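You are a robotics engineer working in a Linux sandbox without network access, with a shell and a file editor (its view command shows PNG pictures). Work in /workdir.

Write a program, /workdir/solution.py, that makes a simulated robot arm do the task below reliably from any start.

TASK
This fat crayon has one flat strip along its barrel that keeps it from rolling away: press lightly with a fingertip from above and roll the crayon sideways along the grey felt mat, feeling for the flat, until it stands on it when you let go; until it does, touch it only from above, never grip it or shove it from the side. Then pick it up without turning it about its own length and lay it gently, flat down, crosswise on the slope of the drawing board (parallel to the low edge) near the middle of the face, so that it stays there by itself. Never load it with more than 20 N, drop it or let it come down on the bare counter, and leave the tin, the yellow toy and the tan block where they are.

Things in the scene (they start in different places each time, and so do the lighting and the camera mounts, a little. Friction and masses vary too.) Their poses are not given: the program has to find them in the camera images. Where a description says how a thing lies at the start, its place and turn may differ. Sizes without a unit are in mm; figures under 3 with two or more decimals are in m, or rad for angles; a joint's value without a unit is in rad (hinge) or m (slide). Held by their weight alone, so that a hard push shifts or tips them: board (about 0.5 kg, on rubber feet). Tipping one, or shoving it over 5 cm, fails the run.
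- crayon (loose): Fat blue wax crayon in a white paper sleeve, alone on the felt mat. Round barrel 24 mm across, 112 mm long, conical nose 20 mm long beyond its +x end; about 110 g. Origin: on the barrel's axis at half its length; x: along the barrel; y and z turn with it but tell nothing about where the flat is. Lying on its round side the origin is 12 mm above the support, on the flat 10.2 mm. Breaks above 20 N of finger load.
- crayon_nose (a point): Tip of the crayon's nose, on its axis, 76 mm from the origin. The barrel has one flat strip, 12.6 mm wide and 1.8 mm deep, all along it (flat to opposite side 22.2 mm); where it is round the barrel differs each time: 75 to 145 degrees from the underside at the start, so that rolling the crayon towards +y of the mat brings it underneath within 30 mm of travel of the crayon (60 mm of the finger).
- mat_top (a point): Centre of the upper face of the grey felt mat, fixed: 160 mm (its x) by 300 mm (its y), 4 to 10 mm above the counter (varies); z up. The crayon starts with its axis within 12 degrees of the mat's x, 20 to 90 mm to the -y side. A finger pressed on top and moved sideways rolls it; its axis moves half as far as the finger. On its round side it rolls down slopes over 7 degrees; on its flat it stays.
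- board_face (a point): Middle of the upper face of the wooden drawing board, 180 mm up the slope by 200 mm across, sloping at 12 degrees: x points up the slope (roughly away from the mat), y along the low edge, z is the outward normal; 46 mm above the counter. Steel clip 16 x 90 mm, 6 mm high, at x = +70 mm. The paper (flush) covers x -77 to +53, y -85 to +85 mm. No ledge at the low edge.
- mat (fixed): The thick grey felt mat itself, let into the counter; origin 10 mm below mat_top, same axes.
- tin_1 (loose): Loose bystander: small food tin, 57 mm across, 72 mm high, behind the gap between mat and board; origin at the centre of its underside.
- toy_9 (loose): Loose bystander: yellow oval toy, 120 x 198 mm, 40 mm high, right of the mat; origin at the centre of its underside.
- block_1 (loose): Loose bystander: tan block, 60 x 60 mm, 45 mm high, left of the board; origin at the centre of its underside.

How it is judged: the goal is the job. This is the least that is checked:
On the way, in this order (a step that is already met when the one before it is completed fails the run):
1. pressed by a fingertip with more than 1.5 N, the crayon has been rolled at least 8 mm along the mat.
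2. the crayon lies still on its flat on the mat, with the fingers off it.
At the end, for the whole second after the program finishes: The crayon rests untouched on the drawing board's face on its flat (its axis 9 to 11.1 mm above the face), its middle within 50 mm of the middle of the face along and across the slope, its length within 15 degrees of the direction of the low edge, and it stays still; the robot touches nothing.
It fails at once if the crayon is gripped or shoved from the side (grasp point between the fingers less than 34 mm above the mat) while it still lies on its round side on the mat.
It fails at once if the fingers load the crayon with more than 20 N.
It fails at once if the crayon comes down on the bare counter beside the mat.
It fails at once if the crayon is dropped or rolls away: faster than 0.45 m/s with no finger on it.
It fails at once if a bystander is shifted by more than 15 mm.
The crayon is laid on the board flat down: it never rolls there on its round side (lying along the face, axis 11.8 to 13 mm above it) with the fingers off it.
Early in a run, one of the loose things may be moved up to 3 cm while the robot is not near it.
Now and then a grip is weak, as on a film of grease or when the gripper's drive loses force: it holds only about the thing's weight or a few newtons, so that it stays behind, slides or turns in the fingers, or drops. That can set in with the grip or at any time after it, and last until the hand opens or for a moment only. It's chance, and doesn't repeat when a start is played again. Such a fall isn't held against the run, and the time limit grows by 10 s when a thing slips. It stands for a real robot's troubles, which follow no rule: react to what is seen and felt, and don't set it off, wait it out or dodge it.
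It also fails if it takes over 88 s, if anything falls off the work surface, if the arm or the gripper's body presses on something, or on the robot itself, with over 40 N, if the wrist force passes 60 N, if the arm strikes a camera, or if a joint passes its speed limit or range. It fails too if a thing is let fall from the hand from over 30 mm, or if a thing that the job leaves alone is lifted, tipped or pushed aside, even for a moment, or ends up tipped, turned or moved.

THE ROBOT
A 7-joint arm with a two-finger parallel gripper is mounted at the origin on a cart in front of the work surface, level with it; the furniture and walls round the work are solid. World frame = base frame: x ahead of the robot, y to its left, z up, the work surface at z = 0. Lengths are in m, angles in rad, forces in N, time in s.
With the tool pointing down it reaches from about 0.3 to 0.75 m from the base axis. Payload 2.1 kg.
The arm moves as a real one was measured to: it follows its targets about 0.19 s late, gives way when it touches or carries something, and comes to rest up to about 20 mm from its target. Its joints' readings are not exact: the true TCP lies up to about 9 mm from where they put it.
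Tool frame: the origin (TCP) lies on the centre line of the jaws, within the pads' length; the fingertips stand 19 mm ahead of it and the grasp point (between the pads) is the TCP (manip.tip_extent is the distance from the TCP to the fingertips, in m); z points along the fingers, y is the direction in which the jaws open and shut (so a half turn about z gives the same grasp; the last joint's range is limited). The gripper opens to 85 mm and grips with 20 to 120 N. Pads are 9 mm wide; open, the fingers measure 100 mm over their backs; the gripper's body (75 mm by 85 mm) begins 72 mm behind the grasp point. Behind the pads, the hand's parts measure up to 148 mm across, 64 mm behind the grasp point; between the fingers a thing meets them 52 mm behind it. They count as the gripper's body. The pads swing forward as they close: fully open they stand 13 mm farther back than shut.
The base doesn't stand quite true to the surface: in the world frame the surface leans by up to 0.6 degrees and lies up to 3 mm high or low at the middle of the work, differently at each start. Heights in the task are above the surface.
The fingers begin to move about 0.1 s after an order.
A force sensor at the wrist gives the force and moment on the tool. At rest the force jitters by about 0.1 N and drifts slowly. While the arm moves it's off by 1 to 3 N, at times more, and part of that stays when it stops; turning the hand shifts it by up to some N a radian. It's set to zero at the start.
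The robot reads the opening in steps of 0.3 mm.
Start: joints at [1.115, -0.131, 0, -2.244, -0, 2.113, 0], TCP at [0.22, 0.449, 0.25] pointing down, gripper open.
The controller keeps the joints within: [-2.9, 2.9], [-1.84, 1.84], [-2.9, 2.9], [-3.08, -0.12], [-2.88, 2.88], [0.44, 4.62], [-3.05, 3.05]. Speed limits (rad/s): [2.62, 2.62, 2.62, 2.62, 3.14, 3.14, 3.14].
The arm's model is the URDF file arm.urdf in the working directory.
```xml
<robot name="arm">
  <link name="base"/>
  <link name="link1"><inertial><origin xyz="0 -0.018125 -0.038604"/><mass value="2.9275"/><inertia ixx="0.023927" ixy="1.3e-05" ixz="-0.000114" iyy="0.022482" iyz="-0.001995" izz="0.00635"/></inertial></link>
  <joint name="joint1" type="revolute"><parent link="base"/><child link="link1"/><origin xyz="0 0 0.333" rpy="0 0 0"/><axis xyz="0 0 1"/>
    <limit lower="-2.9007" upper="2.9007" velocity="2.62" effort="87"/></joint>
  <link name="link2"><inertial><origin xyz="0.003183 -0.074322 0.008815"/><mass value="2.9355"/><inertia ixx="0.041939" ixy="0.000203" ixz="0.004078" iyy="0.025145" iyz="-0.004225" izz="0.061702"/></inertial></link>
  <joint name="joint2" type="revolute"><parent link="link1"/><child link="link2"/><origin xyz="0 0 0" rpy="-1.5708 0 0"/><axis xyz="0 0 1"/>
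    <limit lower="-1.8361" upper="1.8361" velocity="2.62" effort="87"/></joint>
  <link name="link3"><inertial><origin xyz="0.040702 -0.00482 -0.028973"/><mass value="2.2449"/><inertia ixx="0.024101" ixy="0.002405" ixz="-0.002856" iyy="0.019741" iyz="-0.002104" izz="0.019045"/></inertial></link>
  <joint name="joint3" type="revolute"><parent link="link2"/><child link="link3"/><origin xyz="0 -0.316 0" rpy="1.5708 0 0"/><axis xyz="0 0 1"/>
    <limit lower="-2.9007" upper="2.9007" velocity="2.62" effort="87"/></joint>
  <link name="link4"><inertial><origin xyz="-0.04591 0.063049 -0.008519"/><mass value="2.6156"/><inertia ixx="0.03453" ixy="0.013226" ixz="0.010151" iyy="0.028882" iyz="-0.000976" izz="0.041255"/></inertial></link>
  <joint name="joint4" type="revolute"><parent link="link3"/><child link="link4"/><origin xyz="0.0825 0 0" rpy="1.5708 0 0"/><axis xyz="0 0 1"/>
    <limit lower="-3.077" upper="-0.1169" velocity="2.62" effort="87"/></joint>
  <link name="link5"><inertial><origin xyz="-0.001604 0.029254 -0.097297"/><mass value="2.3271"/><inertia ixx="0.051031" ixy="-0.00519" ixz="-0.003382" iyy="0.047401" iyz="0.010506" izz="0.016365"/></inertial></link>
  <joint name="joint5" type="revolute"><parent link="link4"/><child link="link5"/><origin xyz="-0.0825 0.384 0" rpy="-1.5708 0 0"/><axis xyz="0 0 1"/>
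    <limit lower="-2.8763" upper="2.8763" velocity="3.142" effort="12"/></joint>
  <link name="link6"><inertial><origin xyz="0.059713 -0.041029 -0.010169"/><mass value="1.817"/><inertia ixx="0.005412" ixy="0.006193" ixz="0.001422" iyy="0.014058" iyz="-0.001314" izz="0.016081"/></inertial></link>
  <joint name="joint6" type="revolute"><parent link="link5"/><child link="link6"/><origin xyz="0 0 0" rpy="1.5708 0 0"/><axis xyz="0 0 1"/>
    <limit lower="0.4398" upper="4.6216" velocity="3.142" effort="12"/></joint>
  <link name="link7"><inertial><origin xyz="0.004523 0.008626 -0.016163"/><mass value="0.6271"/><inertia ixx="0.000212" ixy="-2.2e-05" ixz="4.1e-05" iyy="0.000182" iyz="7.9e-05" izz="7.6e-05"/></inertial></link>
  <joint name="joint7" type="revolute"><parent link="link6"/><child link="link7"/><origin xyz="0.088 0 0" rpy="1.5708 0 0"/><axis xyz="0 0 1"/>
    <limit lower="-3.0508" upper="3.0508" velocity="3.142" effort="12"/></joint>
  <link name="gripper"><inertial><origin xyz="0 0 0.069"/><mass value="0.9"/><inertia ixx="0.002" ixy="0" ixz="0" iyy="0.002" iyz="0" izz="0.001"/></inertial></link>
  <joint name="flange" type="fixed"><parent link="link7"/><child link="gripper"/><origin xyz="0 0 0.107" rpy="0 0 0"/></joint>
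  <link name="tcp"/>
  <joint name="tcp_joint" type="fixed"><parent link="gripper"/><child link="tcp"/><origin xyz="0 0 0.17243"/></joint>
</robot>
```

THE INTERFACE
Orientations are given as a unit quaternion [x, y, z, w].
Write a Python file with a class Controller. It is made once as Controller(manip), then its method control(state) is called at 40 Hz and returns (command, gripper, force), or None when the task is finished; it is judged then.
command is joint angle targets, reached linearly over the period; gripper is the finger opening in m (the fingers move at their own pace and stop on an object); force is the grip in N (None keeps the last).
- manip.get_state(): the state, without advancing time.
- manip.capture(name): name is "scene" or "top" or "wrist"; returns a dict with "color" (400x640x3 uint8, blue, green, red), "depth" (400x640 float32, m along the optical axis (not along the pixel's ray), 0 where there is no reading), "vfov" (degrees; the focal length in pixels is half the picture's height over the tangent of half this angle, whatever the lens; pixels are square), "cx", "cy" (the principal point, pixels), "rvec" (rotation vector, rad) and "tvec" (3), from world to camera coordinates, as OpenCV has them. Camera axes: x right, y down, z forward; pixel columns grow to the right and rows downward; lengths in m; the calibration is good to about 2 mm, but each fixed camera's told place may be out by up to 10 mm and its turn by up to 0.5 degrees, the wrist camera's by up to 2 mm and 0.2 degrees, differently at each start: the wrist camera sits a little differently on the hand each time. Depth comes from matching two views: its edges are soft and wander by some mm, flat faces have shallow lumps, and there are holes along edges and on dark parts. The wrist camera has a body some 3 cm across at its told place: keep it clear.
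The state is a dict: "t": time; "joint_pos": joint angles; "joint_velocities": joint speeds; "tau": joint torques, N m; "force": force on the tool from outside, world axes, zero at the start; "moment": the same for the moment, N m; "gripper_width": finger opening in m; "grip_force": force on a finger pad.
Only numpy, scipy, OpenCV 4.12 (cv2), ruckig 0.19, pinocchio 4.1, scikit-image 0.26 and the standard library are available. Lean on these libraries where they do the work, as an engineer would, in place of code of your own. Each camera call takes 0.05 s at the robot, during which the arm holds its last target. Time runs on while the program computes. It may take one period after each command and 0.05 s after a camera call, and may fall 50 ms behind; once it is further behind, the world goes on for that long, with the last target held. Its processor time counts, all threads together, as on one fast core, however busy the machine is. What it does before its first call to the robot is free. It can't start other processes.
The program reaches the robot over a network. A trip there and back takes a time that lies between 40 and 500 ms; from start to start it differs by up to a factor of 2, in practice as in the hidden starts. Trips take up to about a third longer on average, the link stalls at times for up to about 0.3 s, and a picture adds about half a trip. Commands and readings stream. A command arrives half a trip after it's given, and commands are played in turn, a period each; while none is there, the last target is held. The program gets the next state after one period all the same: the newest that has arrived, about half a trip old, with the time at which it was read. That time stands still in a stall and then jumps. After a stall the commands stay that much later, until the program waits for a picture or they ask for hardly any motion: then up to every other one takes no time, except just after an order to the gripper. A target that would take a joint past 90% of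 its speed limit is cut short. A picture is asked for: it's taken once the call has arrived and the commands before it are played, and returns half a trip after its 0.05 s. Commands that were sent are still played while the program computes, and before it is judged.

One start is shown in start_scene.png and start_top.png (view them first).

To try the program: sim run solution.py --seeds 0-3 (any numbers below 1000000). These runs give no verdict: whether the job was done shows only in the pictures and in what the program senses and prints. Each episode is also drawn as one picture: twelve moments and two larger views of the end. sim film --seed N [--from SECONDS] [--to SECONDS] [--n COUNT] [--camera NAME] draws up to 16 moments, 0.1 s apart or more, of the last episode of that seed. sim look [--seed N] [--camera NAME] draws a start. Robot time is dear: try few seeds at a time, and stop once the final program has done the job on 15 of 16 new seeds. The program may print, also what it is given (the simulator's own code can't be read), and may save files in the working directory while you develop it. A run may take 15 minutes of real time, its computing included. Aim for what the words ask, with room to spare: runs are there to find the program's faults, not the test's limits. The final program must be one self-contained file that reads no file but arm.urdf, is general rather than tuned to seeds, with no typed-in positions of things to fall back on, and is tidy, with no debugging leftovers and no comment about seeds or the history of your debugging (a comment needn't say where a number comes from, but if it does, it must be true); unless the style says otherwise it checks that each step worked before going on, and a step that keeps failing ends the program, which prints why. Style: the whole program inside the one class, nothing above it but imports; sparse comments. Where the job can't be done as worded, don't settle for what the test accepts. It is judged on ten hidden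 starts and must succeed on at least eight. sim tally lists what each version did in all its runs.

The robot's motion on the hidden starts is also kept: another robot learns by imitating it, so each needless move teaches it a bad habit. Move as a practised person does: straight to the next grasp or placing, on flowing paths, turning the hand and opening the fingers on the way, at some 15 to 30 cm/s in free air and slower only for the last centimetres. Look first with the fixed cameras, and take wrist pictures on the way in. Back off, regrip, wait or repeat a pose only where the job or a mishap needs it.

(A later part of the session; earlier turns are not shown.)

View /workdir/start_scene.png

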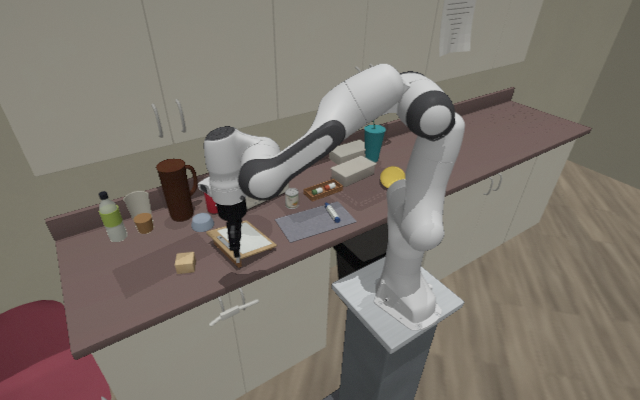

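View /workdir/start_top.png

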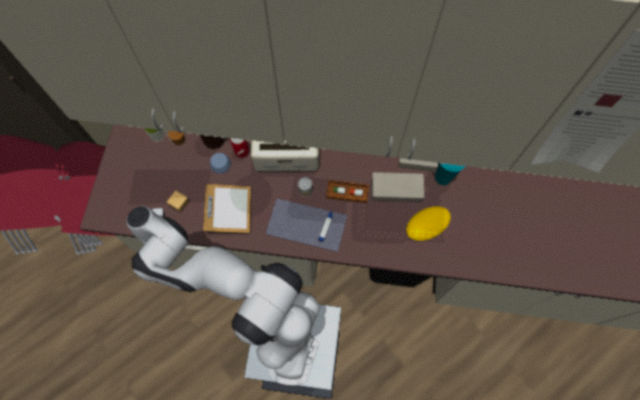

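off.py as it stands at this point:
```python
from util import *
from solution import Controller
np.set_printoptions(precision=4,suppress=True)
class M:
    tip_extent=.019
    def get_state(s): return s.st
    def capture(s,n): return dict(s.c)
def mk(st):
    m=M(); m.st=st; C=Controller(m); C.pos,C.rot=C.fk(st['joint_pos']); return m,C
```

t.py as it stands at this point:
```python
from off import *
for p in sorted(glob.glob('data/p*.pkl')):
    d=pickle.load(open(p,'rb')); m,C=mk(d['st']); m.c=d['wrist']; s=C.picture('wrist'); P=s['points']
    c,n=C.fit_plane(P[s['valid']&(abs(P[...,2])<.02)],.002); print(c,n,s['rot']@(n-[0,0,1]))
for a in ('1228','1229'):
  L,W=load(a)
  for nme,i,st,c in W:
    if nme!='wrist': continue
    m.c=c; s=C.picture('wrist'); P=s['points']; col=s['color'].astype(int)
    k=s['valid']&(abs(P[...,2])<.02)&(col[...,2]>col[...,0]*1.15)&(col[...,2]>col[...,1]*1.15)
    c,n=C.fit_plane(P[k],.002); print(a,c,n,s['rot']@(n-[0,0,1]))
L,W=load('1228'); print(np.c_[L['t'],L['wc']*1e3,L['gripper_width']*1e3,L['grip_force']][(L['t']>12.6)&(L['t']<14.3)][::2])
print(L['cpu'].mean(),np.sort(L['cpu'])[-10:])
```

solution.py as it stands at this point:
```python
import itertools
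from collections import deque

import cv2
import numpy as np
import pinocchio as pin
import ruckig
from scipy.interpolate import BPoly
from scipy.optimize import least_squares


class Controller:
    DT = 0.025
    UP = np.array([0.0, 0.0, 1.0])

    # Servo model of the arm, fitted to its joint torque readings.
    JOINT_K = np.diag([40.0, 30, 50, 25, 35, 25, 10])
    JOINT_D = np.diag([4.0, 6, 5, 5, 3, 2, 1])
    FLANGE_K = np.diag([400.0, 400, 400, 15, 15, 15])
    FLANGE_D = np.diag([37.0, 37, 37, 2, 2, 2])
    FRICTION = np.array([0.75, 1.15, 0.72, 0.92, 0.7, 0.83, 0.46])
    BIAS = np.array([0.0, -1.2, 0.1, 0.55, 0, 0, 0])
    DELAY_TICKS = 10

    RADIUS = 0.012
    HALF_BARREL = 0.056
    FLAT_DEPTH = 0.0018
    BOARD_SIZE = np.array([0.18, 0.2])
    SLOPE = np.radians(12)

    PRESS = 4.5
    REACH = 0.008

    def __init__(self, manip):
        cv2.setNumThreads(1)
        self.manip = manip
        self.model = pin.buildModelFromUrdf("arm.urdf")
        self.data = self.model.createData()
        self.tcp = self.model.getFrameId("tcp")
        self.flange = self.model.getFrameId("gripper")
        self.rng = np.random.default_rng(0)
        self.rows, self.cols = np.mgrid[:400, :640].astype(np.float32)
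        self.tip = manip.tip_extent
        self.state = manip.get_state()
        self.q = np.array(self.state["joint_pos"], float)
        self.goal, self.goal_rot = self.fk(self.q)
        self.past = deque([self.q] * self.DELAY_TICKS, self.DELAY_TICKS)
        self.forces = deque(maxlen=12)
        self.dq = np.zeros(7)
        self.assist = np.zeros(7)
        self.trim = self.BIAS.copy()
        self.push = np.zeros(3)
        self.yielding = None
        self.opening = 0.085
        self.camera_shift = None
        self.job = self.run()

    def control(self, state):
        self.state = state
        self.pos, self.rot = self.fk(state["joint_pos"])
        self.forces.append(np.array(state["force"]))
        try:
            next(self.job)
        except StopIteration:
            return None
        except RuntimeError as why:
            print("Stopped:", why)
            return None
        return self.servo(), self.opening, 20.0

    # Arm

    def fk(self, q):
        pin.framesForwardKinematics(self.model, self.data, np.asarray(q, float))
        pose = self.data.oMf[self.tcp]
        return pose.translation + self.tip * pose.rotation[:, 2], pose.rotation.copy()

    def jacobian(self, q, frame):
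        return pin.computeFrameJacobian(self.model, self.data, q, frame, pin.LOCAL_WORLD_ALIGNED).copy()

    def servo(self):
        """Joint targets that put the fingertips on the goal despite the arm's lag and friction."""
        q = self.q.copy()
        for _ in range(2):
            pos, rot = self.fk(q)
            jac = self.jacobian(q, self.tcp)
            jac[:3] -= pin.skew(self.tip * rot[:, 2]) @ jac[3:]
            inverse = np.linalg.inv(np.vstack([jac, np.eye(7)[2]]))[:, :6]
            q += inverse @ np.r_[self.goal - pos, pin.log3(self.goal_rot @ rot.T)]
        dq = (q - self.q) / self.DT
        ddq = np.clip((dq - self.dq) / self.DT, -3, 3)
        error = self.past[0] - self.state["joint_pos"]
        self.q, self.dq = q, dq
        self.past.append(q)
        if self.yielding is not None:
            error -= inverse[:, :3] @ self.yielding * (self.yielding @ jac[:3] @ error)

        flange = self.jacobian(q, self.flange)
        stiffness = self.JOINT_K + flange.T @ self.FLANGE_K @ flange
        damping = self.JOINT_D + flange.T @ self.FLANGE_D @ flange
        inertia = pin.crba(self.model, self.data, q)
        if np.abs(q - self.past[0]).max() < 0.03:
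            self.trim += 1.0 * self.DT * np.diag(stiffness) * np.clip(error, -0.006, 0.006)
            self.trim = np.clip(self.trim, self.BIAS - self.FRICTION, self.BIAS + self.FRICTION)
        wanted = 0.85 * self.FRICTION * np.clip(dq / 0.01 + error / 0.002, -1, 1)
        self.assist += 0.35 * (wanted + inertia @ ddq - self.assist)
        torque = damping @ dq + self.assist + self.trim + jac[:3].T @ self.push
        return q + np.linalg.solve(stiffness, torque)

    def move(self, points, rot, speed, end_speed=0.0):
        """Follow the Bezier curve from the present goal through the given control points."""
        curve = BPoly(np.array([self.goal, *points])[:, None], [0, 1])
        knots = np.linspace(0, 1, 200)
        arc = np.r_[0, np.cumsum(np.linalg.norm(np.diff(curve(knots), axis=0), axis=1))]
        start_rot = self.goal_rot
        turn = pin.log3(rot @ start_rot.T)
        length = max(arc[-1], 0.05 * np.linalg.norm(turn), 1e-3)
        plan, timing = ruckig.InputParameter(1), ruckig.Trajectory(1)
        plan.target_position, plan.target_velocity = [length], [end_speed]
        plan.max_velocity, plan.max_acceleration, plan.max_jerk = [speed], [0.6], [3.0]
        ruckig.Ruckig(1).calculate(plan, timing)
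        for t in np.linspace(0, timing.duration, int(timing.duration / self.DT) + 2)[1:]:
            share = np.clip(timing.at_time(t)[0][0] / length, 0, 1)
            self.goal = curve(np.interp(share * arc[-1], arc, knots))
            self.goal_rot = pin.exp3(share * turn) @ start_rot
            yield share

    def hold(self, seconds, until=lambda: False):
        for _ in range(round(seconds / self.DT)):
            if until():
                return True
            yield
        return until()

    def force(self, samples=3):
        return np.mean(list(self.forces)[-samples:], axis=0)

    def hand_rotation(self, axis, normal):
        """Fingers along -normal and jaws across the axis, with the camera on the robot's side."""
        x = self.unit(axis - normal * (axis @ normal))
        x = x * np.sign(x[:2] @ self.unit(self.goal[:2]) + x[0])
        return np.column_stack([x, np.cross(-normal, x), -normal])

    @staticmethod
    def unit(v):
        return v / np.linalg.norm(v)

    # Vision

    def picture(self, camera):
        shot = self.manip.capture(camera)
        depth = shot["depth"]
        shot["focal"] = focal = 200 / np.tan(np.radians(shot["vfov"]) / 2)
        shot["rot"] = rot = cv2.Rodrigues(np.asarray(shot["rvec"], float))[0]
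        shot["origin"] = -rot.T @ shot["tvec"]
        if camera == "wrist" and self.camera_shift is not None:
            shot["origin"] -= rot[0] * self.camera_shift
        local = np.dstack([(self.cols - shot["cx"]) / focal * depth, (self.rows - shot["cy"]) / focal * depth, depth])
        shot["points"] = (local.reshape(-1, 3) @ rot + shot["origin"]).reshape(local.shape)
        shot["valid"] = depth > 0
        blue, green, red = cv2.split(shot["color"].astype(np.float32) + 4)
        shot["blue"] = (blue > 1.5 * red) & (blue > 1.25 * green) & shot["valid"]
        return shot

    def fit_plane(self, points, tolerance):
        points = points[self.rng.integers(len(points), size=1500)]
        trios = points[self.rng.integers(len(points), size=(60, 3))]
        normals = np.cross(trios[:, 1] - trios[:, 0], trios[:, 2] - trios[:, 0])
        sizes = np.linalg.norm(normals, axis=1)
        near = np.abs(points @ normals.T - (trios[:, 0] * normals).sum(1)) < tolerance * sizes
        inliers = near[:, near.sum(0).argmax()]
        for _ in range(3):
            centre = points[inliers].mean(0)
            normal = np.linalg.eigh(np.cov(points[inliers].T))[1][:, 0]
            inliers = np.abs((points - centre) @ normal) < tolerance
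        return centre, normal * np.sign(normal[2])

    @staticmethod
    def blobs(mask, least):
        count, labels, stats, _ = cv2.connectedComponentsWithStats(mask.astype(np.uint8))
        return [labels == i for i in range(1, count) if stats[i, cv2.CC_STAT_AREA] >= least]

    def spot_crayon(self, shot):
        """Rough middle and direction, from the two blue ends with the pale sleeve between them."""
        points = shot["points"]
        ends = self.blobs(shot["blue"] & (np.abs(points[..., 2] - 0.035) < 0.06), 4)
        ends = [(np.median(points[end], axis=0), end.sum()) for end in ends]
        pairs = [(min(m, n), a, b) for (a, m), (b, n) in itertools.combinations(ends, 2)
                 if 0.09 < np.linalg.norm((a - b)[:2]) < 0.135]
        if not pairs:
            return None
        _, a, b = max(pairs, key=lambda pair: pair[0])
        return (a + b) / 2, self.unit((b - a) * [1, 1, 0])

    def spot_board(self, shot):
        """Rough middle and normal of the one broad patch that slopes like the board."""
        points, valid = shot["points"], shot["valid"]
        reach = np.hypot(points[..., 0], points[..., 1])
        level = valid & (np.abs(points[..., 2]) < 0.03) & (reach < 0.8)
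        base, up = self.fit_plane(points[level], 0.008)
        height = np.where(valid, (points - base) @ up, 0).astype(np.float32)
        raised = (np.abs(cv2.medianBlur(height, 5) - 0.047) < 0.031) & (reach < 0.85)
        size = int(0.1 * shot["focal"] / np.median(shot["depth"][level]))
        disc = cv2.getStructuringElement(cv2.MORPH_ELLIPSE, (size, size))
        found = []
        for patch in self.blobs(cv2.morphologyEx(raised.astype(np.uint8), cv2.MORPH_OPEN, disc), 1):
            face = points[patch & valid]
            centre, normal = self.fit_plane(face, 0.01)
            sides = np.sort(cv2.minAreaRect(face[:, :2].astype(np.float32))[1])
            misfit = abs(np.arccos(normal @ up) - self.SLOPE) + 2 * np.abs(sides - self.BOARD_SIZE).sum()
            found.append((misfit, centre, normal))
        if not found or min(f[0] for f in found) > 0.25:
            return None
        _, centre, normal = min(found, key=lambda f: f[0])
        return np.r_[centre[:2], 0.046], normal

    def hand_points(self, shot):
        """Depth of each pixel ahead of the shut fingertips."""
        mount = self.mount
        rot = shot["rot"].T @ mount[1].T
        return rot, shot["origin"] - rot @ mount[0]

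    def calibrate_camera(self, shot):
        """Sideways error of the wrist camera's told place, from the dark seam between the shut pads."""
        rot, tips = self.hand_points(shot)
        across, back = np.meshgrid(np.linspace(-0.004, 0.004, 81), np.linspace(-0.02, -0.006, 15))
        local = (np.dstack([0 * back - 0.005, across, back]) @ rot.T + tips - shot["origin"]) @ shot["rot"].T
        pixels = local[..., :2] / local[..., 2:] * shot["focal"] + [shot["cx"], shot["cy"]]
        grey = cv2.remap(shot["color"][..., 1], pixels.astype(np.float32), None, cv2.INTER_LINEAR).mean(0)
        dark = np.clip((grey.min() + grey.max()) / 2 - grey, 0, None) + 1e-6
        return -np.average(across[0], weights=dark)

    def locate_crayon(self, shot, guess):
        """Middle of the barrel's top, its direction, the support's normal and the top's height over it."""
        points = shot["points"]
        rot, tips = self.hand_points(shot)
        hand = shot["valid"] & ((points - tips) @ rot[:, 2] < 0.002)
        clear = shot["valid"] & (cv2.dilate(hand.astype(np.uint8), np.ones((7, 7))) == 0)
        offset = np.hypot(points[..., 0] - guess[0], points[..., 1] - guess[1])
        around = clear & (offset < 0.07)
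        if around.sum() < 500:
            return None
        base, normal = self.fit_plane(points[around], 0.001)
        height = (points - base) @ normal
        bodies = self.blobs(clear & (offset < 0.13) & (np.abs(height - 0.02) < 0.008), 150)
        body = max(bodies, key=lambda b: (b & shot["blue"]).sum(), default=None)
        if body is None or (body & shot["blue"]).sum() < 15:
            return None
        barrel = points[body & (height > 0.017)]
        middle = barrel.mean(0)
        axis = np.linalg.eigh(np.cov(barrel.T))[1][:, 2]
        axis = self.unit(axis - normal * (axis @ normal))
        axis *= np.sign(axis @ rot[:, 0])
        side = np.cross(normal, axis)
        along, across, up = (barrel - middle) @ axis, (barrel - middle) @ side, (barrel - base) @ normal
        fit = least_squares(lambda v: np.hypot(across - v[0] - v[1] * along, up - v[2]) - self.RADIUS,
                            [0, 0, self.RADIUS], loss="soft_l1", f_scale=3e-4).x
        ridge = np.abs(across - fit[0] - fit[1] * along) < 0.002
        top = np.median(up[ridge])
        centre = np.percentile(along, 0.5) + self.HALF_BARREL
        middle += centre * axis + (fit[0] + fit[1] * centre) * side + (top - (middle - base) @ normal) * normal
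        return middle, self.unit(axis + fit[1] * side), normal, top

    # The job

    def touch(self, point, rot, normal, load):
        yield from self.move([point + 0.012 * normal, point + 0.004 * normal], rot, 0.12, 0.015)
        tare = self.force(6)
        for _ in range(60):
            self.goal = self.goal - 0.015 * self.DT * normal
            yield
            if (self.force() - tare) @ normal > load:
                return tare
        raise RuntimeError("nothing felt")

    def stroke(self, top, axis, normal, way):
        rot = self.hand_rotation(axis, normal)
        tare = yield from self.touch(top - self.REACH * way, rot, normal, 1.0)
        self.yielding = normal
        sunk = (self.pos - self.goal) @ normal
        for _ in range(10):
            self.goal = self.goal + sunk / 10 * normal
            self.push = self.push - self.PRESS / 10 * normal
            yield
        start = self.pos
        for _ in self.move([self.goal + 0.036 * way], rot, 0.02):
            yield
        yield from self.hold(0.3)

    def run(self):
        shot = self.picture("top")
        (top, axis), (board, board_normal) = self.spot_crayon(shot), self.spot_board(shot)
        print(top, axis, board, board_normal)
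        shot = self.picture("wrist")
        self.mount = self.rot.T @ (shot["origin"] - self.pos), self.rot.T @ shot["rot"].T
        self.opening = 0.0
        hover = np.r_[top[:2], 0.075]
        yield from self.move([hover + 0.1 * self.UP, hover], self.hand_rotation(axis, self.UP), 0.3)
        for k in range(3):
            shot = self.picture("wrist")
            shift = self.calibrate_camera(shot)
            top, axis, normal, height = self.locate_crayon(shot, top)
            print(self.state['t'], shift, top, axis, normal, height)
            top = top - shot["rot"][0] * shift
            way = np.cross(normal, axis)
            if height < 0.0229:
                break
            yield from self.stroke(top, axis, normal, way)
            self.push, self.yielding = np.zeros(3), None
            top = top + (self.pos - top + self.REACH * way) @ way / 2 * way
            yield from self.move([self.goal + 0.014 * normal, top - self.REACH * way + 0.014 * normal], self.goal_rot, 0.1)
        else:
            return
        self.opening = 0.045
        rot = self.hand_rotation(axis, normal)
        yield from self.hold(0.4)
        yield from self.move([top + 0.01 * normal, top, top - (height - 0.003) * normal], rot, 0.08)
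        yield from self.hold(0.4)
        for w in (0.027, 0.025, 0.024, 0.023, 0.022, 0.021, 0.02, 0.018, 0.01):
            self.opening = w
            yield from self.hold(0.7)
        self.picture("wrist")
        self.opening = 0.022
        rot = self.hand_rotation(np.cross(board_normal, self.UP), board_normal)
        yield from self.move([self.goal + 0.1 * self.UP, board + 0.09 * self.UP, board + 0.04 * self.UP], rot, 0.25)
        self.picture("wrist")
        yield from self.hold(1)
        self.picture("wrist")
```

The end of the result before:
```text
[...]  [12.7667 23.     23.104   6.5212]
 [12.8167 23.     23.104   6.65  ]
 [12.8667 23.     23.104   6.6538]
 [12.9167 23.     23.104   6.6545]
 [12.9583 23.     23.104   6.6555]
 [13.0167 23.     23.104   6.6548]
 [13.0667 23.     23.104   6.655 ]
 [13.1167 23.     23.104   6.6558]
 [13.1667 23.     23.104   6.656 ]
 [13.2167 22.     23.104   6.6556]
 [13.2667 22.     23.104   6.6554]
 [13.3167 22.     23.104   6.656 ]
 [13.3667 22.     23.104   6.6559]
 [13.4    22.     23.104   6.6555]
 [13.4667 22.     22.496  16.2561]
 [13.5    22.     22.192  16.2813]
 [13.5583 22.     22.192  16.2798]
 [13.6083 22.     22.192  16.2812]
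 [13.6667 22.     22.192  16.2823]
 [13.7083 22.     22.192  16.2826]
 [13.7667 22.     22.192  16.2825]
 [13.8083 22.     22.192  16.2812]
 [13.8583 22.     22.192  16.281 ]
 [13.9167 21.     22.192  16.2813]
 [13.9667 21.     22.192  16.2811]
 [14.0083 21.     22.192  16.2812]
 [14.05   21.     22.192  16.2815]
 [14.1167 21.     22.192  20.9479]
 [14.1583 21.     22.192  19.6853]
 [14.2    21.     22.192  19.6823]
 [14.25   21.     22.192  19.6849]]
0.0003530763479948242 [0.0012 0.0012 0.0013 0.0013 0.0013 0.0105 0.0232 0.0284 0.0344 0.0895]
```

```bash
cd /workdir; cat > solution.py <<'E'
import itertools
from collections import deque
from types import SimpleNamespace

import cv2
import numpy as np
import pinocchio as pin
import ruckig
from scipy.interpolate import BPoly
from scipy.optimize import least_squares


class Controller:
    """Rolls the crayon onto its flat by feel and lays it on the drawing board.

    Hand positions are those of the shut fingertips. The job is a generator that yields once a period.
    """

    DT = 0.025
    UP = np.array([0.0, 0.0, 1.0])

    # Servo model of the arm, from its joint torque readings.
    JOINT_K = np.diag([40.0, 30, 50, 25, 35, 25, 10])
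    JOINT_D = np.diag([4.0, 6, 5, 5, 3, 2, 1])
    FLANGE_K = np.diag([400.0, 400, 400, 15, 15, 15])
    FLANGE_D = np.diag([37.0, 37, 37, 2, 2, 2])
    FRICTION = np.array([0.72, 1.12, 0.72, 0.9, 0.72, 0.83, 0.46])
    BIAS = np.array([0.0, -1.15, 0.05, 0.65, 0, 0, 0])
    DELAY_TICKS = 10
    TIP_STIFFNESS = 650.0

    RADIUS = 0.012
    HALF_BARREL = 0.056
    ON_FLAT = 0.0222
    WEIGHT = 1.1
    BOARD_SIZE = np.array([0.18, 0.2])
    BOARD_HEIGHT = 0.046
    SLOPE = np.radians(12)

    PRESS = 5.0
    HALF_TIP = 0.0075
    TIP_CLEARANCE = 0.003
    HOVER = 0.04
    OPEN = 0.04
    # The weakest grip setting equals the crayon's limit, so the opening sets the squeeze: about 8 N a pad.
    SQUEEZE = 0.0229

    def __init__(self, manip):
        cv2.setNumThreads(1)
        self.manip = manip
        self.model = pin.buildModelFromUrdf("arm.urdf")
        self.data = self.model.createData()
        self.tcp = self.model.getFrameId("tcp")
        self.flange = self.model.getFrameId("gripper")
        self.rng = np.random.default_rng(0)
        self.rows, self.cols = np.mgrid[:400, :640].astype(np.float32)
        self.tip = manip.tip_extent
        self.state = manip.get_state()
        self.q = np.array(self.state["joint_pos"], float)
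        self.pos, self.rot = self.fk(self.q)
        self.goal, self.goal_rot = self.pos, self.rot
        self.lookout = self.pos, self.rot
        self.past = deque([self.q] * self.DELAY_TICKS, self.DELAY_TICKS)
        self.forces = deque(maxlen=8)
        self.dq = np.zeros(7)
        self.assist = np.zeros(7)
        self.trim = self.BIAS.copy()
        self.push = np.zeros(3)
        self.yielding = False
        self.opening = 0.085
        self.mount = None
        self.camera_shift = 0.0
        self.board = None
        self.home = None
        self.job = self.run()

    def control(self, state):
        self.state = state
        self.pos, self.rot = self.fk(state["joint_pos"])
        self.forces.append(np.array(state["force"]))
        try:
            next(self.job)
        except StopIteration:
            return None
        except RuntimeError as why:
            print("Stopped:", why)
            return None
        return self.servo(), self.opening, 20.0

    # The job

    def run(self):
        wrist = self.picture("wrist")
        self.mount = self.rot.T @ (wrist.origin - self.pos), self.rot.T @ wrist.rot.T
        self.board = self.spot_board(self.picture("top")) or self.spot_board(self.picture("scene"))
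        if not self.board:
            raise RuntimeError("the drawing board is not in sight")
        crayon = yield from self.find_crayon(("top", "scene"))
        self.home = crayon
        for _ in range(5):
            if not crayon.flat and self.on_mat(crayon):
                crayon = yield from self.roll_onto_flat(crayon)
            if (yield from self.pick_up(crayon)):
                if not (crayon.flat and (yield from self.lay_on_board())):
                    yield from self.return_to_mat()
            yield from self.let_go()
            crayon = yield from self.find_crayon(("wrist", "top", "scene"))
            if self.in_place(crayon):
                print("The crayon rests on its flat on the board.")
                return
            print("The crayon is not in place; trying again.")
        raise RuntimeError("the crayon could not be laid on the board")

    def find_crayon(self, cameras):
        """Bring the hand over the crayon, unless it is there already, and measure it."""
        if self.home:
            crayon = self.locate_crayon(self.picture("wrist"), self.pos)
            if crayon and np.linalg.norm((crayon.top - self.pos)[:2]) < 0.03 and crayon.axis @ self.rot[:, 0] > 0.95:
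                return crayon
        for _ in range(3):
            spot = next(filter(None, (self.spot_crayon(self.picture(camera)) for camera in cameras)), None)
            if not spot:
                yield from self.move([self.goal + 0.15 * self.UP, self.lookout[0]], self.lookout[1], 0.3)
                continue
            middle, axis = spot
            hover = np.r_[middle[:2], max(middle[2], 0.03) + self.HOVER]
            if not self.home:
                self.opening = 0.0
            yield from self.travel(hover, self.hand_rotation(axis, self.UP))
            shot = self.picture("wrist")
            if not self.home:
                self.calibrate_camera(shot)
            crayon = self.locate_crayon(shot, middle)
            if crayon:
                return crayon
        raise RuntimeError("the crayon is not in sight")

    def on_mat(self, crayon):
        return not crayon.sloping and abs(crayon.support_tint / self.home.support_tint - 1) < 0.12

    def in_place(self, crayon):
        middle, normal = self.board
        low_edge = self.unit(np.cross(normal, self.UP))
        return (crayon.flat and crayon.sloping and np.linalg.norm((crayon.top - middle)[:2]) < 0.04
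                and abs(crayon.axis @ low_edge) > np.cos(np.radians(10)))

    def roll_onto_flat(self, crayon):
        """The fingertip is too short for a half turn, so it may take more than one stroke."""
        heading = self.unit((self.board[0] - self.home.top) * [1, 1, 0])
        if (crayon.top - self.home.top) @ heading > 0.07:
            heading = -heading
        for _ in range(7):
            way = self.unit(np.cross(self.UP, crayon.axis))
            way *= np.sign(way @ heading)
            top, sunk = yield from self.stroke(crayon, way)
            felt = sunk > 0.001
            above = top + 0.012 * self.UP - (0 if felt else self.HALF_TIP) * way
            for share in self.move([self.goal + 0.016 * self.UP, above], self.goal_rot, 0.1):
                if felt and share > 0.4:
                    self.opening = self.OPEN
                yield
            crayon = self.locate_crayon(self.picture("wrist"), top)
            if not crayon:
                crayon = yield from self.find_crayon(("wrist", "top", "scene"))
            print(f"Stroke: the finger sank {sunk * 1e3:.1f} mm, the crayon stands {crayon.height * 1e3:.1f} mm high.")
            if crayon.flat:
                return crayon
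            if sunk > 0.0015:
                heading = -heading
        raise RuntimeError("the crayon does not settle on its flat")

    def stroke(self, crayon, way):
        """Roll until the finger sinks with the flat or runs out. Returns the crayon's top and the sinking."""
        if self.opening > 0:
            self.opening = 0.0
            yield from self.hold(1.5, lambda: self.state["gripper_width"] < 0.015)
        rot = self.hand_rotation(crayon.axis, self.UP)
        if not (yield from self.touch(crayon.top - self.HALF_TIP * way, rot, lambda: self.pad() > 0.25)):
            return crayon.top, 0.0
        self.yielding = True
        start = self.pos
        lead = (start - crayon.top) @ way
        end = crayon.top @ way + 2 * self.HALF_TIP - lead
        press = self.PRESS - self.TIP_STIFFNESS * (start - self.goal)[2]
        highest, speed, rest = start[2], 0.0, 0
        for _ in range(200):
            highest = max(highest, self.pos[2])
            if rest or highest - self.pos[2] > 0.0006 or self.goal @ way > end:
                rest += 1
            if rest > 8:
                break
            waiting = rest or (self.goal - self.pos) @ way > 0.009
            speed += np.clip((0 if waiting else 0.02) - speed, -0.007, 0.003)
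            press = np.clip(press + 1.5 * self.DT * (self.PRESS - 2 * self.pad()), -3, 6)
            self.goal = self.goal + speed * self.DT * way
            self.push = -press * self.UP
            yield
        self.yielding, self.push = False, np.zeros(3)
        return crayon.top + (self.pos - start) @ way / 2 * way, highest - self.pos[2]

    def pick_up(self, crayon):
        self.opening = self.OPEN
        normal = crayon.normal if crayon.sloping else self.UP
        rot = self.hand_rotation(crayon.axis, normal)
        if self.state["gripper_width"] < 0.03:
            yield from self.move([crayon.top + 0.008 * normal], rot, 0.1)
            if not (yield from self.hold(1.5, lambda: self.state["gripper_width"] > 0.02)):
                return False
        tare = self.force()
        grasp = crayon.top - (min(crayon.height, 2 * self.RADIUS) - self.TIP_CLEARANCE) * normal
        for _ in self.move([crayon.top + 0.008 * normal, crayon.top, grasp], rot, 0.08):
            if (self.force(3) - tare) @ normal > 6:
                return False
            yield
        yield from self.hold(0.1)
        while self.opening > self.SQUEEZE:
            self.opening = max(self.SQUEEZE, self.opening - self.DT * (0.1 if self.opening > 0.029 else 0.025))
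            yield
        return (yield from self.hold(1.0, lambda: self.pad() > 5))

    def lay_on_board(self):
        """True once the held crayon stands on its flat on the board."""
        middle, normal = self.board
        if not (yield from self.carry(middle + self.HOVER * normal, self.across_slope(normal))):
            return False
        shot = self.picture("wrist")
        self.board = self.locate_board(shot, middle) or self.board
        middle, normal = self.board
        for _ in range(2):
            if not (yield from self.set_down(middle, self.across_slope(normal), self.overhang(shot))):
                return False
            shot = self.picture("wrist")
            crayon = self.locate_crayon(shot, middle)
            if crayon and crayon.flat:
                return True
        return False

    def return_to_mat(self):
        spot = self.home.top - self.home.height * self.UP
        rot = self.hand_rotation(self.home.axis, self.UP)
        if self.holding() and (yield from self.carry(spot + self.HOVER * self.UP, rot)):
            yield from self.set_down(spot, rot, self.overhang(self.picture("wrist")))

    def carry(self, target, rot):
        self.push = self.WEIGHT * self.UP
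        for _ in range(3):
            for _ in self.travel(target, rot):
                if not self.holding():
                    break
                yield
            else:
                return True
            yield from self.brake()
            if not self.holding():
                break
        print("The crayon slipped from the fingers.")
        return False

    def set_down(self, spot, rot, overhang):
        normal, tare = -rot[:, 2], self.force()
        lowest = spot + overhang * normal

        def landed():
            return (self.force(3) - tare) @ normal > (2 if (self.pos - lowest) @ normal < 0.003 else 5)

        if not (yield from self.touch(lowest, rot, lambda: landed() or not self.holding(), overhang + 0.015)):
            return False
        self.push = np.zeros(3)
        yield from self.move([self.goal + 0.6 * (self.pos - self.goal) @ normal * normal], rot, 0.03)
        return self.holding()

    def let_go(self):
        self.opening, self.push = self.OPEN, np.zeros(3)
        yield from self.hold(1.5, lambda: self.state["gripper_width"] > 0.028)
        rise = self.HOVER + 0.02 if self.pos[2] < 0.065 else 0.01
        yield from self.move([self.goal - rise * self.goal_rot[:, 2]], self.goal_rot, 0.15)

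    # Motion

    def move(self, points, rot, speed, end_speed=0.0):
        """Follow the Bezier curve from the present goal with the given control points."""
        curve = BPoly(np.array([self.goal, *points])[:, None], [0, 1])
        knots = np.linspace(0, 1, 400)
        arc = np.r_[0, np.cumsum(np.linalg.norm(np.diff(curve(knots), axis=0), axis=1))]
        start_rot = self.goal_rot
        turn = pin.log3(rot @ start_rot.T)
        length = max(arc[-1], 0.15 * np.linalg.norm(turn), 1e-3)
        plan, timing = ruckig.InputParameter(1), ruckig.Trajectory(1)
        plan.target_position, plan.target_velocity = [length], [end_speed]
        plan.max_velocity, plan.max_acceleration, plan.max_jerk = [speed], [0.5], [2.0]
        ruckig.Ruckig(1).calculate(plan, timing)
        for t in np.linspace(0, timing.duration, int(timing.duration / self.DT) + 2)[1:]:
            share = np.clip(timing.at_time(t)[0][0] / length, 0, 1)
            self.goal = curve(np.interp(share * arc[-1], arc, knots))
            self.goal_rot = pin.exp3(share * turn) @ start_rot
            yield share

    def travel(self, target, rot):
        """An arch that leaves and arrives from above, high enough for the things on the counter."""
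        height = min(0.13, max(self.goal[2], target[2]) + 0.5 * np.linalg.norm((target - self.goal)[:2]))
        leave = np.r_[self.goal[:2], max(self.goal[2], height)]
        arrive = np.r_[target[:2], max(target[2], height)]
        return self.move([leave, arrive, target], rot, 0.28)

    def touch(self, point, rot, felt, depth=0.008):
        """Come down along the fingers, slowly at the end, until contact is felt."""
        down, speed = rot[:, 2], 0.015
        if (point - self.goal) @ down > 0.006:
            for _ in self.move([point - 0.012 * down, point - 0.004 * down], rot, 0.12, speed):
                if felt():
                    return True
                yield
        while (self.goal - point) @ down < depth + 0.005:
            if felt():
                return True
            self.goal = self.goal + speed * self.DT * down
            yield
        return felt()

    def brake(self):
        step = self.goal - self.fk(self.past[-2])[0] if self.past else np.zeros(3)
        step = self.fk(self.past[-1])[0] - self.fk(self.past[-2])[0]
        for share in np.linspace(1, 0, 14):
            self.goal = self.goal + share * step
            yield

    def hold(self, seconds, until=lambda: False):
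        for _ in range(round(seconds / self.DT)):
            if until():
                return True
            yield
        return until()

    def hand_rotation(self, axis, normal):
        """Fingers against the normal and jaws across the axis, with the camera on the robot's side."""
        x = self.unit(axis - normal * (axis @ normal))
        x = x if x[0] > 0 else -x
        return np.column_stack([x, np.cross(x, normal), -normal])

    def across_slope(self, normal):
        return self.hand_rotation(np.cross(normal, self.UP), normal)

    def fk(self, q):
        pin.framesForwardKinematics(self.model, self.data, np.asarray(q, float))
        pose = self.data.oMf[self.tcp]
        return pose.translation + self.tip * pose.rotation[:, 2], pose.rotation.copy()

    def jacobian(self, q, frame):
        return pin.computeFrameJacobian(self.model, self.data, q, frame, pin.LOCAL_WORLD_ALIGNED).copy()

    def servo(self):
        """Joint targets that put the fingertips on the goal despite the arm's lag and friction."""
        q = self.q.copy()
        for _ in range(2):
            pos, rot = self.fk(q)
            jac = self.jacobian(q, self.tcp)
            jac[:3] -= pin.skew(self.tip * rot[:, 2]) @ jac[3:]
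            inverse = np.linalg.inv(np.vstack([jac, np.eye(7)[2]]))[:, :6]
            q += inverse @ np.r_[self.goal - pos, pin.log3(self.goal_rot @ rot.T)]
        dq = (q - self.q) / self.DT
        if np.abs(dq).max() > 2 or (q < self.model.lowerPositionLimit).any() or (q > self.model.upperPositionLimit).any():
            raise RuntimeError("the pose is out of the arm's reach")
        ddq = np.clip((dq - self.dq) / self.DT, -3, 3)
        error = self.past[0] - self.state["joint_pos"]
        self.q, self.dq = q, dq
        self.past.append(q)
        if self.yielding:
            error -= inverse[:, 2] * (jac[2] @ error)

        flange = self.jacobian(q, self.flange)
        stiffness = self.JOINT_K + flange.T @ self.FLANGE_K @ flange
        damping = self.JOINT_D + flange.T @ self.FLANGE_D @ flange
        inertia = pin.crba(self.model, self.data, q)
        if np.abs(q - self.past[0]).max() < 0.03:
            self.trim += 0.8 * self.DT * np.diag(stiffness) * np.clip(error, -0.004, 0.004)
            self.trim = np.clip(self.trim, self.BIAS - self.FRICTION / 2, self.BIAS + self.FRICTION / 2)
        slide = 0.9 * self.FRICTION * np.clip(dq / 0.01 + error / 0.002, -1, 1)
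        self.assist += 0.4 * (slide + inertia @ ddq + jac[:3].T @ self.push - self.assist)
        return q + np.linalg.solve(stiffness, damping @ dq + self.assist + self.trim)

    # Touch

    def force(self, samples=8):
        return np.mean(list(self.forces)[-samples:], axis=0)

    def pad(self):
        return self.state["grip_force"]

    def holding(self):
        return self.pad() > 0.2

    # Vision

    def picture(self, camera):
        raw = self.manip.capture(camera)
        self.past.extend([self.q] * self.DELAY_TICKS)
        depth, rot = raw["depth"], cv2.Rodrigues(np.asarray(raw["rvec"], float))[0]
        shot = SimpleNamespace(color=raw["color"], depth=depth, valid=depth > 0, rot=rot, origin=-rot.T @ raw["tvec"],
                               focal=200 / np.tan(np.radians(raw["vfov"]) / 2), centre=(raw["cx"], raw["cy"]))
        if camera == "wrist":
            shot.origin -= self.camera_shift * rot[0]
        rays = np.dstack([self.cols - raw["cx"], self.rows - raw["cy"], np.full_like(depth, shot.focal)])
        shot.points = rays * (depth / shot.focal)[..., None] @ rot + shot.origin
        blue, green, red = cv2.split(shot.color.astype(np.float32) + 8)
        shot.blue = (blue > 1.35 * red) & (blue > 1.2 * green) & shot.valid
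        return shot

    def hand_pose(self, shot):
        rot = shot.rot.T @ self.mount[1].T
        return shot.origin + self.camera_shift * shot.rot[0] - rot @ self.mount[0], rot

    def hand_points(self, shot):
        tips, rot = self.hand_pose(shot)
        return (shot.points - tips) @ rot

    def clear_of_hand(self, shot):
        local = self.hand_points(shot)
        hand = shot.valid & (local[..., 2] < np.where(local[..., 0] > -0.016, 0.002, -0.04))
        return shot.valid & (cv2.dilate(hand.astype(np.uint8), np.ones((7, 7))) == 0)

    def calibrate_camera(self, shot):
        """Take out the sideways error of the wrist camera's told place, by the dark seam between the shut pads."""
        tips, rot = self.hand_pose(shot)
        across, back = np.meshgrid(np.linspace(-0.004, 0.004, 81), np.linspace(-0.02, -0.006, 15))
        seen = (np.dstack([np.full_like(back, -0.005), across, back]) @ rot.T + tips - shot.origin) @ shot.rot.T
        pixels = (seen[..., :2] / seen[..., 2:] * shot.focal + shot.centre).astype(np.float32)
        grey = cv2.remap(shot.color[..., 1], pixels, None, cv2.INTER_LINEAR).mean(0)
        dark = np.clip((grey.min() + grey.max()) / 2 - grey, 0, None) + 1e-6
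        shift = -np.average(across[0], weights=dark)
        self.camera_shift += shift
        shot.origin -= shift * shot.rot[0]
        shot.points -= shift * shot.rot[0]

    def spot_crayon(self, shot):
        """Rough middle and direction of the crayon, from its two blue ends."""
        ends = [shot.points[end] for end in self.blobs(shot.blue & (np.abs(shot.points[..., 2] - 0.035) < 0.06), 4)]
        ends = [(len(end), np.median(end, axis=0)) for end in ends if end[:, :2].std(0).max() < 0.015]
        pairs = [(min(m, n), a, b) for (m, a), (n, b) in itertools.combinations(ends, 2)
                 if 0.085 < np.linalg.norm(a - b) < 0.135]
        if not pairs:
            return None
        _, a, b = max(pairs, key=lambda pair: pair[0])
        return (a + b) / 2, self.unit((b - a) * [1, 1, 0])

    def locate_crayon(self, shot, guess):
        """The middle of the barrel's top and its height over the support, which tells whether the flat is down."""
        points, clear = shot.points, self.clear_of_hand(shot)
        offset = np.hypot(points[..., 0] - guess[0], points[..., 1] - guess[1])
        around = clear & (offset < 0.07)
        if around.sum() < 500:
            return None
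        base, normal = self.fit_plane(points[around], 0.001)
        height = (points - base) @ normal
        bodies = self.blobs(clear & (offset < 0.13) & (np.abs(height - 0.023) < 0.011), 150)
        body = max(bodies, key=lambda b: (b & shot.blue).sum(), default=None)
        if body is None or (body & shot.blue).sum() < 15 or (body & (height > 0.017)).sum() < 100:
            return None
        barrel = points[body & (height > 0.017)]
        middle = barrel.mean(0)
        axis = np.linalg.eigh(np.cov(barrel.T))[1][:, 2]
        axis = self.unit(axis - normal * (axis @ normal))
        axis *= np.sign(axis @ shot.rot[1])
        side = np.cross(normal, axis)
        along, across, up = (barrel - middle) @ axis, (barrel - middle) @ side, (barrel - base) @ normal
        fit = least_squares(lambda v: np.hypot(across - v[0] - v[1] * along, up - v[2]) - self.RADIUS,
                            [0, 0, self.RADIUS], loss="soft_l1", f_scale=3e-4)
        shift, skew, _ = fit.x
        ridge = np.abs(across - shift - skew * along) < 0.002
        if ridge.sum() < 20 or np.median(np.abs(fit.fun)) > 0.002:
            return None
        top = np.median(up[ridge])
        # The hand hides the far end, so the middle is measured from the near one.
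        centre = np.percentile(along, 0.5) + self.HALF_BARREL
        middle += centre * axis + (shift + skew * centre) * side + (top - (middle - base) @ normal) * normal
        blue, _, red = shot.color[around & (np.abs(height) < 0.001)].mean(0)
        return SimpleNamespace(top=middle, axis=self.unit(axis + skew * side), normal=normal, height=top,
                               flat=abs(top - self.ON_FLAT) < 0.0007, support_tint=red / blue,
                               sloping=normal[2] < np.cos(self.SLOPE / 2))

    def overhang(self, shot):
        """How far the lowest part of the held crayon stands ahead of the fingertips."""
        x, y, z = self.hand_points(shot)[shot.valid].T
        ridge = (np.abs(x + 0.035) < 0.02) & (np.abs(y) < 0.003) & (np.abs(z + 0.015) < 0.03)
        if ridge.sum() < 30:
            return self.HOVER
        pitch, top = np.polyfit(x[ridge], z[ridge], 1)
        return np.clip(top + self.ON_FLAT + abs(pitch) * self.HALF_BARREL, 0, self.HOVER)

    def spot_board(self, shot):
        """Rough middle and normal of the one broad patch that slopes like the board."""
        points = shot.points
        nearby = shot.valid & (np.hypot(points[..., 0], points[..., 1]) < 0.85)
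        level = nearby & (np.abs(points[..., 2]) < 0.03)
        base, up = self.fit_plane(points[level], 0.008)
        height = cv2.medianBlur(np.where(nearby, (points - base) @ up, 0).astype(np.float32), 5)
        size = int(0.1 * shot.focal / np.median(shot.depth[level]))
        disc = cv2.getStructuringElement(cv2.MORPH_ELLIPSE, (size, size))
        raised = cv2.morphologyEx((np.abs(height - self.BOARD_HEIGHT) < 0.031).astype(np.uint8), cv2.MORPH_OPEN, disc)
        best, least = None, 0.25
        for patch in self.blobs(raised, 1):
            face = points[patch & nearby]
            _, slant = self.fit_plane(face, 0.01)
            middle, sides, normal = self.outline(face, slant)
            misfit = abs(np.arccos(slant @ up) - self.SLOPE) + 2 * np.abs(np.sort(sides) - self.BOARD_SIZE).sum()
            if misfit < least:
                best, least = (np.r_[middle, self.BOARD_HEIGHT], normal), misfit
        return best

    def locate_board(self, shot, guess):
        points, clear = shot.points, self.clear_of_hand(shot)
        offset = np.hypot(points[..., 0] - guess[0], points[..., 1] - guess[1])
        if (clear & (offset < 0.07)).sum() < 500:
            return None
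        base, slant = self.fit_plane(points[clear & (offset < 0.07)], 0.0015)
        flush = clear & (offset < 0.2) & (np.abs((points - base) @ slant) < 0.003)
        flush = cv2.morphologyEx(cv2.medianBlur(flush.astype(np.uint8), 5), cv2.MORPH_OPEN, np.ones((9, 9)))
        patches = self.blobs(flush, 5000)
        if not patches or abs(np.arccos(slant[2]) - self.SLOPE) > np.radians(4):
            return None
        face = points[max(patches, key=np.sum) & clear]
        middle, _, normal = self.outline(face, slant)
        across = self.across_slope(normal)[:2, 0]
        middle = middle + (np.percentile((face[:, :2] - middle) @ across, 0.2) + self.BOARD_SIZE[1] / 2) * across
        return np.r_[middle, base[2] - (middle - base[:2]) @ slant[:2] / slant[2]], normal

    def outline(self, face, slant):
        """Middle and sides of the board's face seen from above, and its normal, squared to its edges."""
        middle, sides, angle = cv2.minAreaRect(face[:, :2].astype(np.float32))
        angles = np.radians(angle + np.arange(0, 360, 90))
        downhill = max(np.column_stack([np.cos(angles), np.sin(angles)]), key=lambda way: way @ slant[:2])
        return np.array(middle), sides, np.r_[np.sin(self.SLOPE) * downhill, np.cos(self.SLOPE)]

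    def fit_plane(self, points, tolerance):
        points = points[self.rng.integers(len(points), size=1500)]
        trios = points[self.rng.integers(len(points), size=(60, 3))]
        normals = np.cross(trios[:, 1] - trios[:, 0], trios[:, 2] - trios[:, 0])
        sizes = np.linalg.norm(normals, axis=1)
        near = np.abs(points @ normals.T - (trios[:, 0] * normals).sum(1)) < tolerance * sizes
        inliers = near[:, near.sum(0).argmax()]
        for _ in range(3):
            centre = points[inliers].mean(0)
            normal = np.linalg.eigh(np.cov(points[inliers].T))[1][:, 0]
            inliers = np.abs((points - centre) @ normal) < tolerance
        return centre, normal * np.sign(normal[2])

    @staticmethod
    def blobs(mask, least):
        count, labels, stats, _ = cv2.connectedComponentsWithStats(mask.astype(np.uint8))
        return [labels == i for i in range(1, count) if stats[i, cv2.CC_STAT_AREA] >= least]

    @staticmethod
    def unit(v):
        return v / np.linalg.norm(v)
E
python3 - <<'E'
s=open('/workdir/solution.py').read()
s=s.replace("        step = self.goal - self.fk(self.past[-2])[0] if self.past else np.zeros(3)\n","")
s=s.replace("""            next(self.job)
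        except StopIteration:
            return None
        except RuntimeError as why:
            print("Stopped:", why)
            return None
        return self.servo(), self.opening, 20.0
""","""            next(self.job)
            return self.servo(), self.opening, 20.0
        except StopIteration:
            return None
        except RuntimeError as why:
            print("Stopped:", why)
            return None
""")
s=s.replace("""        self.board = self.spot_board(self.picture("top")) or self.spot_board(self.picture("scene"))
""","""        top = self.picture("top")
        self.board = self.spot_board(top) or self.spot_board(self.picture("scene"))
""")
s=s.replace("""        crayon = yield from self.find_crayon(("top", "scene"))
        self.home = crayon
""","""        self.opening = 0.0
        self.home = crayon = yield from self.approach(self.spot_crayon(top))
""")
a=s.index("    def find_crayon"); b=s.index("    def on_mat")
s=s[:a]+'''    def find_crayon(self):
        shot = self.picture("wrist")
        crayon = self.locate_crayon(shot, self.pos)
        if crayon and np.linalg.norm((crayon.top - self.pos)[:2]) < 0.03 and crayon.axis @ self.rot[:, 0] > 0.95:
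            return crayon
        return (yield from self.approach(self.spot_crayon(shot)))

    def approach(self, spot):
        """Bring the hand over the crayon and measure it; without a rough spot, look for one first."""
        for _ in range(3):
            spot = spot or self.spot_crayon(self.picture("top")) or self.spot_crayon(self.picture("scene"))
            if not spot:
                yield from self.travel(*self.lookout)
                continue
            middle, axis = spot
            hover = np.r_[middle[:2], max(middle[2], 0.03) + self.HOVER]
            yield from self.travel(hover, self.hand_rotation(axis, self.UP))
            shot = self.picture("wrist")
            if not self.home:
                self.calibrate_camera(shot)
            crayon = self.locate_crayon(shot, middle)
            if crayon:
                return crayon
            spot = self.spot_crayon(shot)
        raise RuntimeError("the crayon is not in sight")

'''+s[b:]
s=s.replace('self.find_crayon(("wrist", "top", "scene"))','self.find_crayon()')
open('/workdir/solution.py','w').write(s)
E
cat >> devtail.py <<'E'
    def locate_crayon(s,shot,g):
        r=Plain.locate_crayon(s,shot,g); print('  t=%.1f'%s.state['t'],'crayon',r and (r.top,r.axis,'h=%.2f tint=%.2f'%(r.height*1e3,r.support_tint),r.sloping),'shift %.1f'%(s.camera_shift*1e3)); return r
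    def locate_board(s,shot,g):
        r=Plain.locate_board(s,shot,g); print('  board',*s.board,'->',*(r or [None])); return r
    def overhang(s,shot):
        r=Plain.overhang(s,shot); print('  overhang %.1f pad %.1f'%(r*1e3,s.pad())); return r
E
cat > t.py <<'E'
from off import *
import time
for p in sorted(glob.glob('data/p*.pkl')):
    d=pickle.load(open(p,'rb')); m,C=mk(d['st'])
    for n in ('top','scene'):
        m.c=d[n]; t=time.time(); s=C.picture(n); print(n,C.spot_crayon(s),C.spot_board(s),round(time.time()-t,3))
m.c=d['wrist']; shot=C.picture('wrist'); C.mount = C.rot.T @ (shot.origin - C.pos), C.rot.T @ shot.rot.T
for a in ('1228','1229'):
  L,P=load(a); C.camera_shift=0
  for k,(n,_,st,c) in enumerate(P[2:]):
    m.c=c;t=time.time(); s=C.picture(n); p=C.fk(st['joint_pos'])[0]
    if k==0: C.calibrate_camera(s); print(C.camera_shift)
    print(C.locate_crayon(s,p),C.overhang(s),C.locate_board(s,p),C.spot_crayon(s),round(time.time()-t,3))
E
python3 t.py
```

```text
top (array([ 0.4522, -0.273 ,  0.0224]), array([-0.9998,  0.0217,  0.    ])) (array([0.4546, 0.178 , 0.046 ]), array([ 0.0229, -0.2066,  0.9781])) 0.046
scene (array([ 0.4393, -0.2721,  0.0116]), array([-1.    ,  0.0065, -0.    ])) (array([0.4449, 0.1753, 0.046 ]), array([ 0.03  , -0.2057,  0.9781])) 0.023
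top (array([ 0.4457, -0.1179,  0.0139]), array([-0.9986, -0.0534,  0.    ])) (array([0.4322, 0.3047, 0.046 ]), array([-0.0251, -0.2064,  0.9781])) 0.029
scene (array([ 0.4623, -0.1281,  0.0084]), array([-0.9981, -0.0612,  0.    ])) (array([0.4394, 0.2752, 0.046 ]), array([-0.093 , -0.186 ,  0.9781])) 0.025
top (array([ 0.4259, -0.2354,  0.0189]), array([-0.9933,  0.116 ,  0.    ])) (array([0.4288, 0.2248, 0.046 ]), array([-0.0098, -0.2077,  0.9781])) 0.026
scene (array([ 0.4303, -0.2181,  0.0229]), array([-0.9944,  0.1057, -0.    ])) (array([0.44  , 0.2359, 0.046 ]), array([-0.0101, -0.2077,  0.9781])) 0.028
top (array([ 0.4691, -0.1448,  0.0336]), array([-0.9599,  0.2802, -0.    ])) (array([0.4809, 0.303 , 0.046 ]), array([-0.001 , -0.2079,  0.9781])) 0.029
scene (array([ 0.4563, -0.1317,  0.0137]), array([-0.9674,  0.2532, -0.    ])) (array([0.463 , 0.2904, 0.046 ]), array([-0.0873, -0.1887,  0.9781])) 0.023
0.002088886113683027
namespace(top=array([ 0.4497, -0.2765,  0.032 ]), axis=array([ 0.9995, -0.0276,  0.0132]), normal=array([-0.0127,  0.0157,  0.9998]), height=np.float64(0.02383822260343369), flat=np.False_, support_tint=np.float64(0.9417553743489768), sloping=np.False_) 0.04 None None 0.066
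namespace(top=array([ 0.4515, -0.2524,  0.0302]), axis=array([ 0.9996, -0.0252,  0.0124]), normal=array([-0.0121,  0.0129,  0.9998]), height=np.float64(0.022137206159082275), flat=np.True_, support_tint=np.float64(0.9416894111116252), sloping=np.False_) 0.04 None None 0.056
namespace(top=array([ 0.4512, -0.2519,  0.0303]), axis=array([ 0.9996, -0.0275,  0.0107]), normal=array([-0.0103,  0.0147,  0.9998]), height=np.float64(0.022007379683369025), flat=np.True_, support_tint=np.float64(0.941668580920788), sloping=np.False_) 0.0034425449928743657 None (array([ 0.4503, -0.252 ,  0.0289]), array([ 0.9999, -0.0148,  0.    ])) 0.044
None 0.0034225865730549334 (array([0.4574, 0.1607, 0.052 ]), array([ 0.0272, -0.2061,  0.9781])) None 0.051
None 0.0034410045357900496 (array([0.4575, 0.1601, 0.0518]), array([ 0.0276, -0.2061,  0.9781])) None 0.043
0.00023755739741743861
namespace(top=array([ 0.4542, -0.1377,  0.0322]), axis=array([0.9976, 0.0683, 0.0069]), normal=array([-0.0079,  0.0138,  0.9999]), height=np.float64(0.02376690388108333), flat=np.False_, support_tint=np.float64(1.0106585502367125), sloping=np.False_) 0.04 None (array([ 0.4527, -0.1408,  0.0304]), array([ 1.    , -0.0013,  0.    ])) 0.049
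namespace(top=array([ 0.4531, -0.114 ,  0.03  ]), axis=array([0.9979, 0.0649, 0.007 ]), normal=array([-0.0078,  0.0123,  0.9999]), height=np.float64(0.022043245984579525), flat=np.True_, support_tint=np.float64(1.0082617250093127), sloping=np.False_) 0.04 None None 0.046
```

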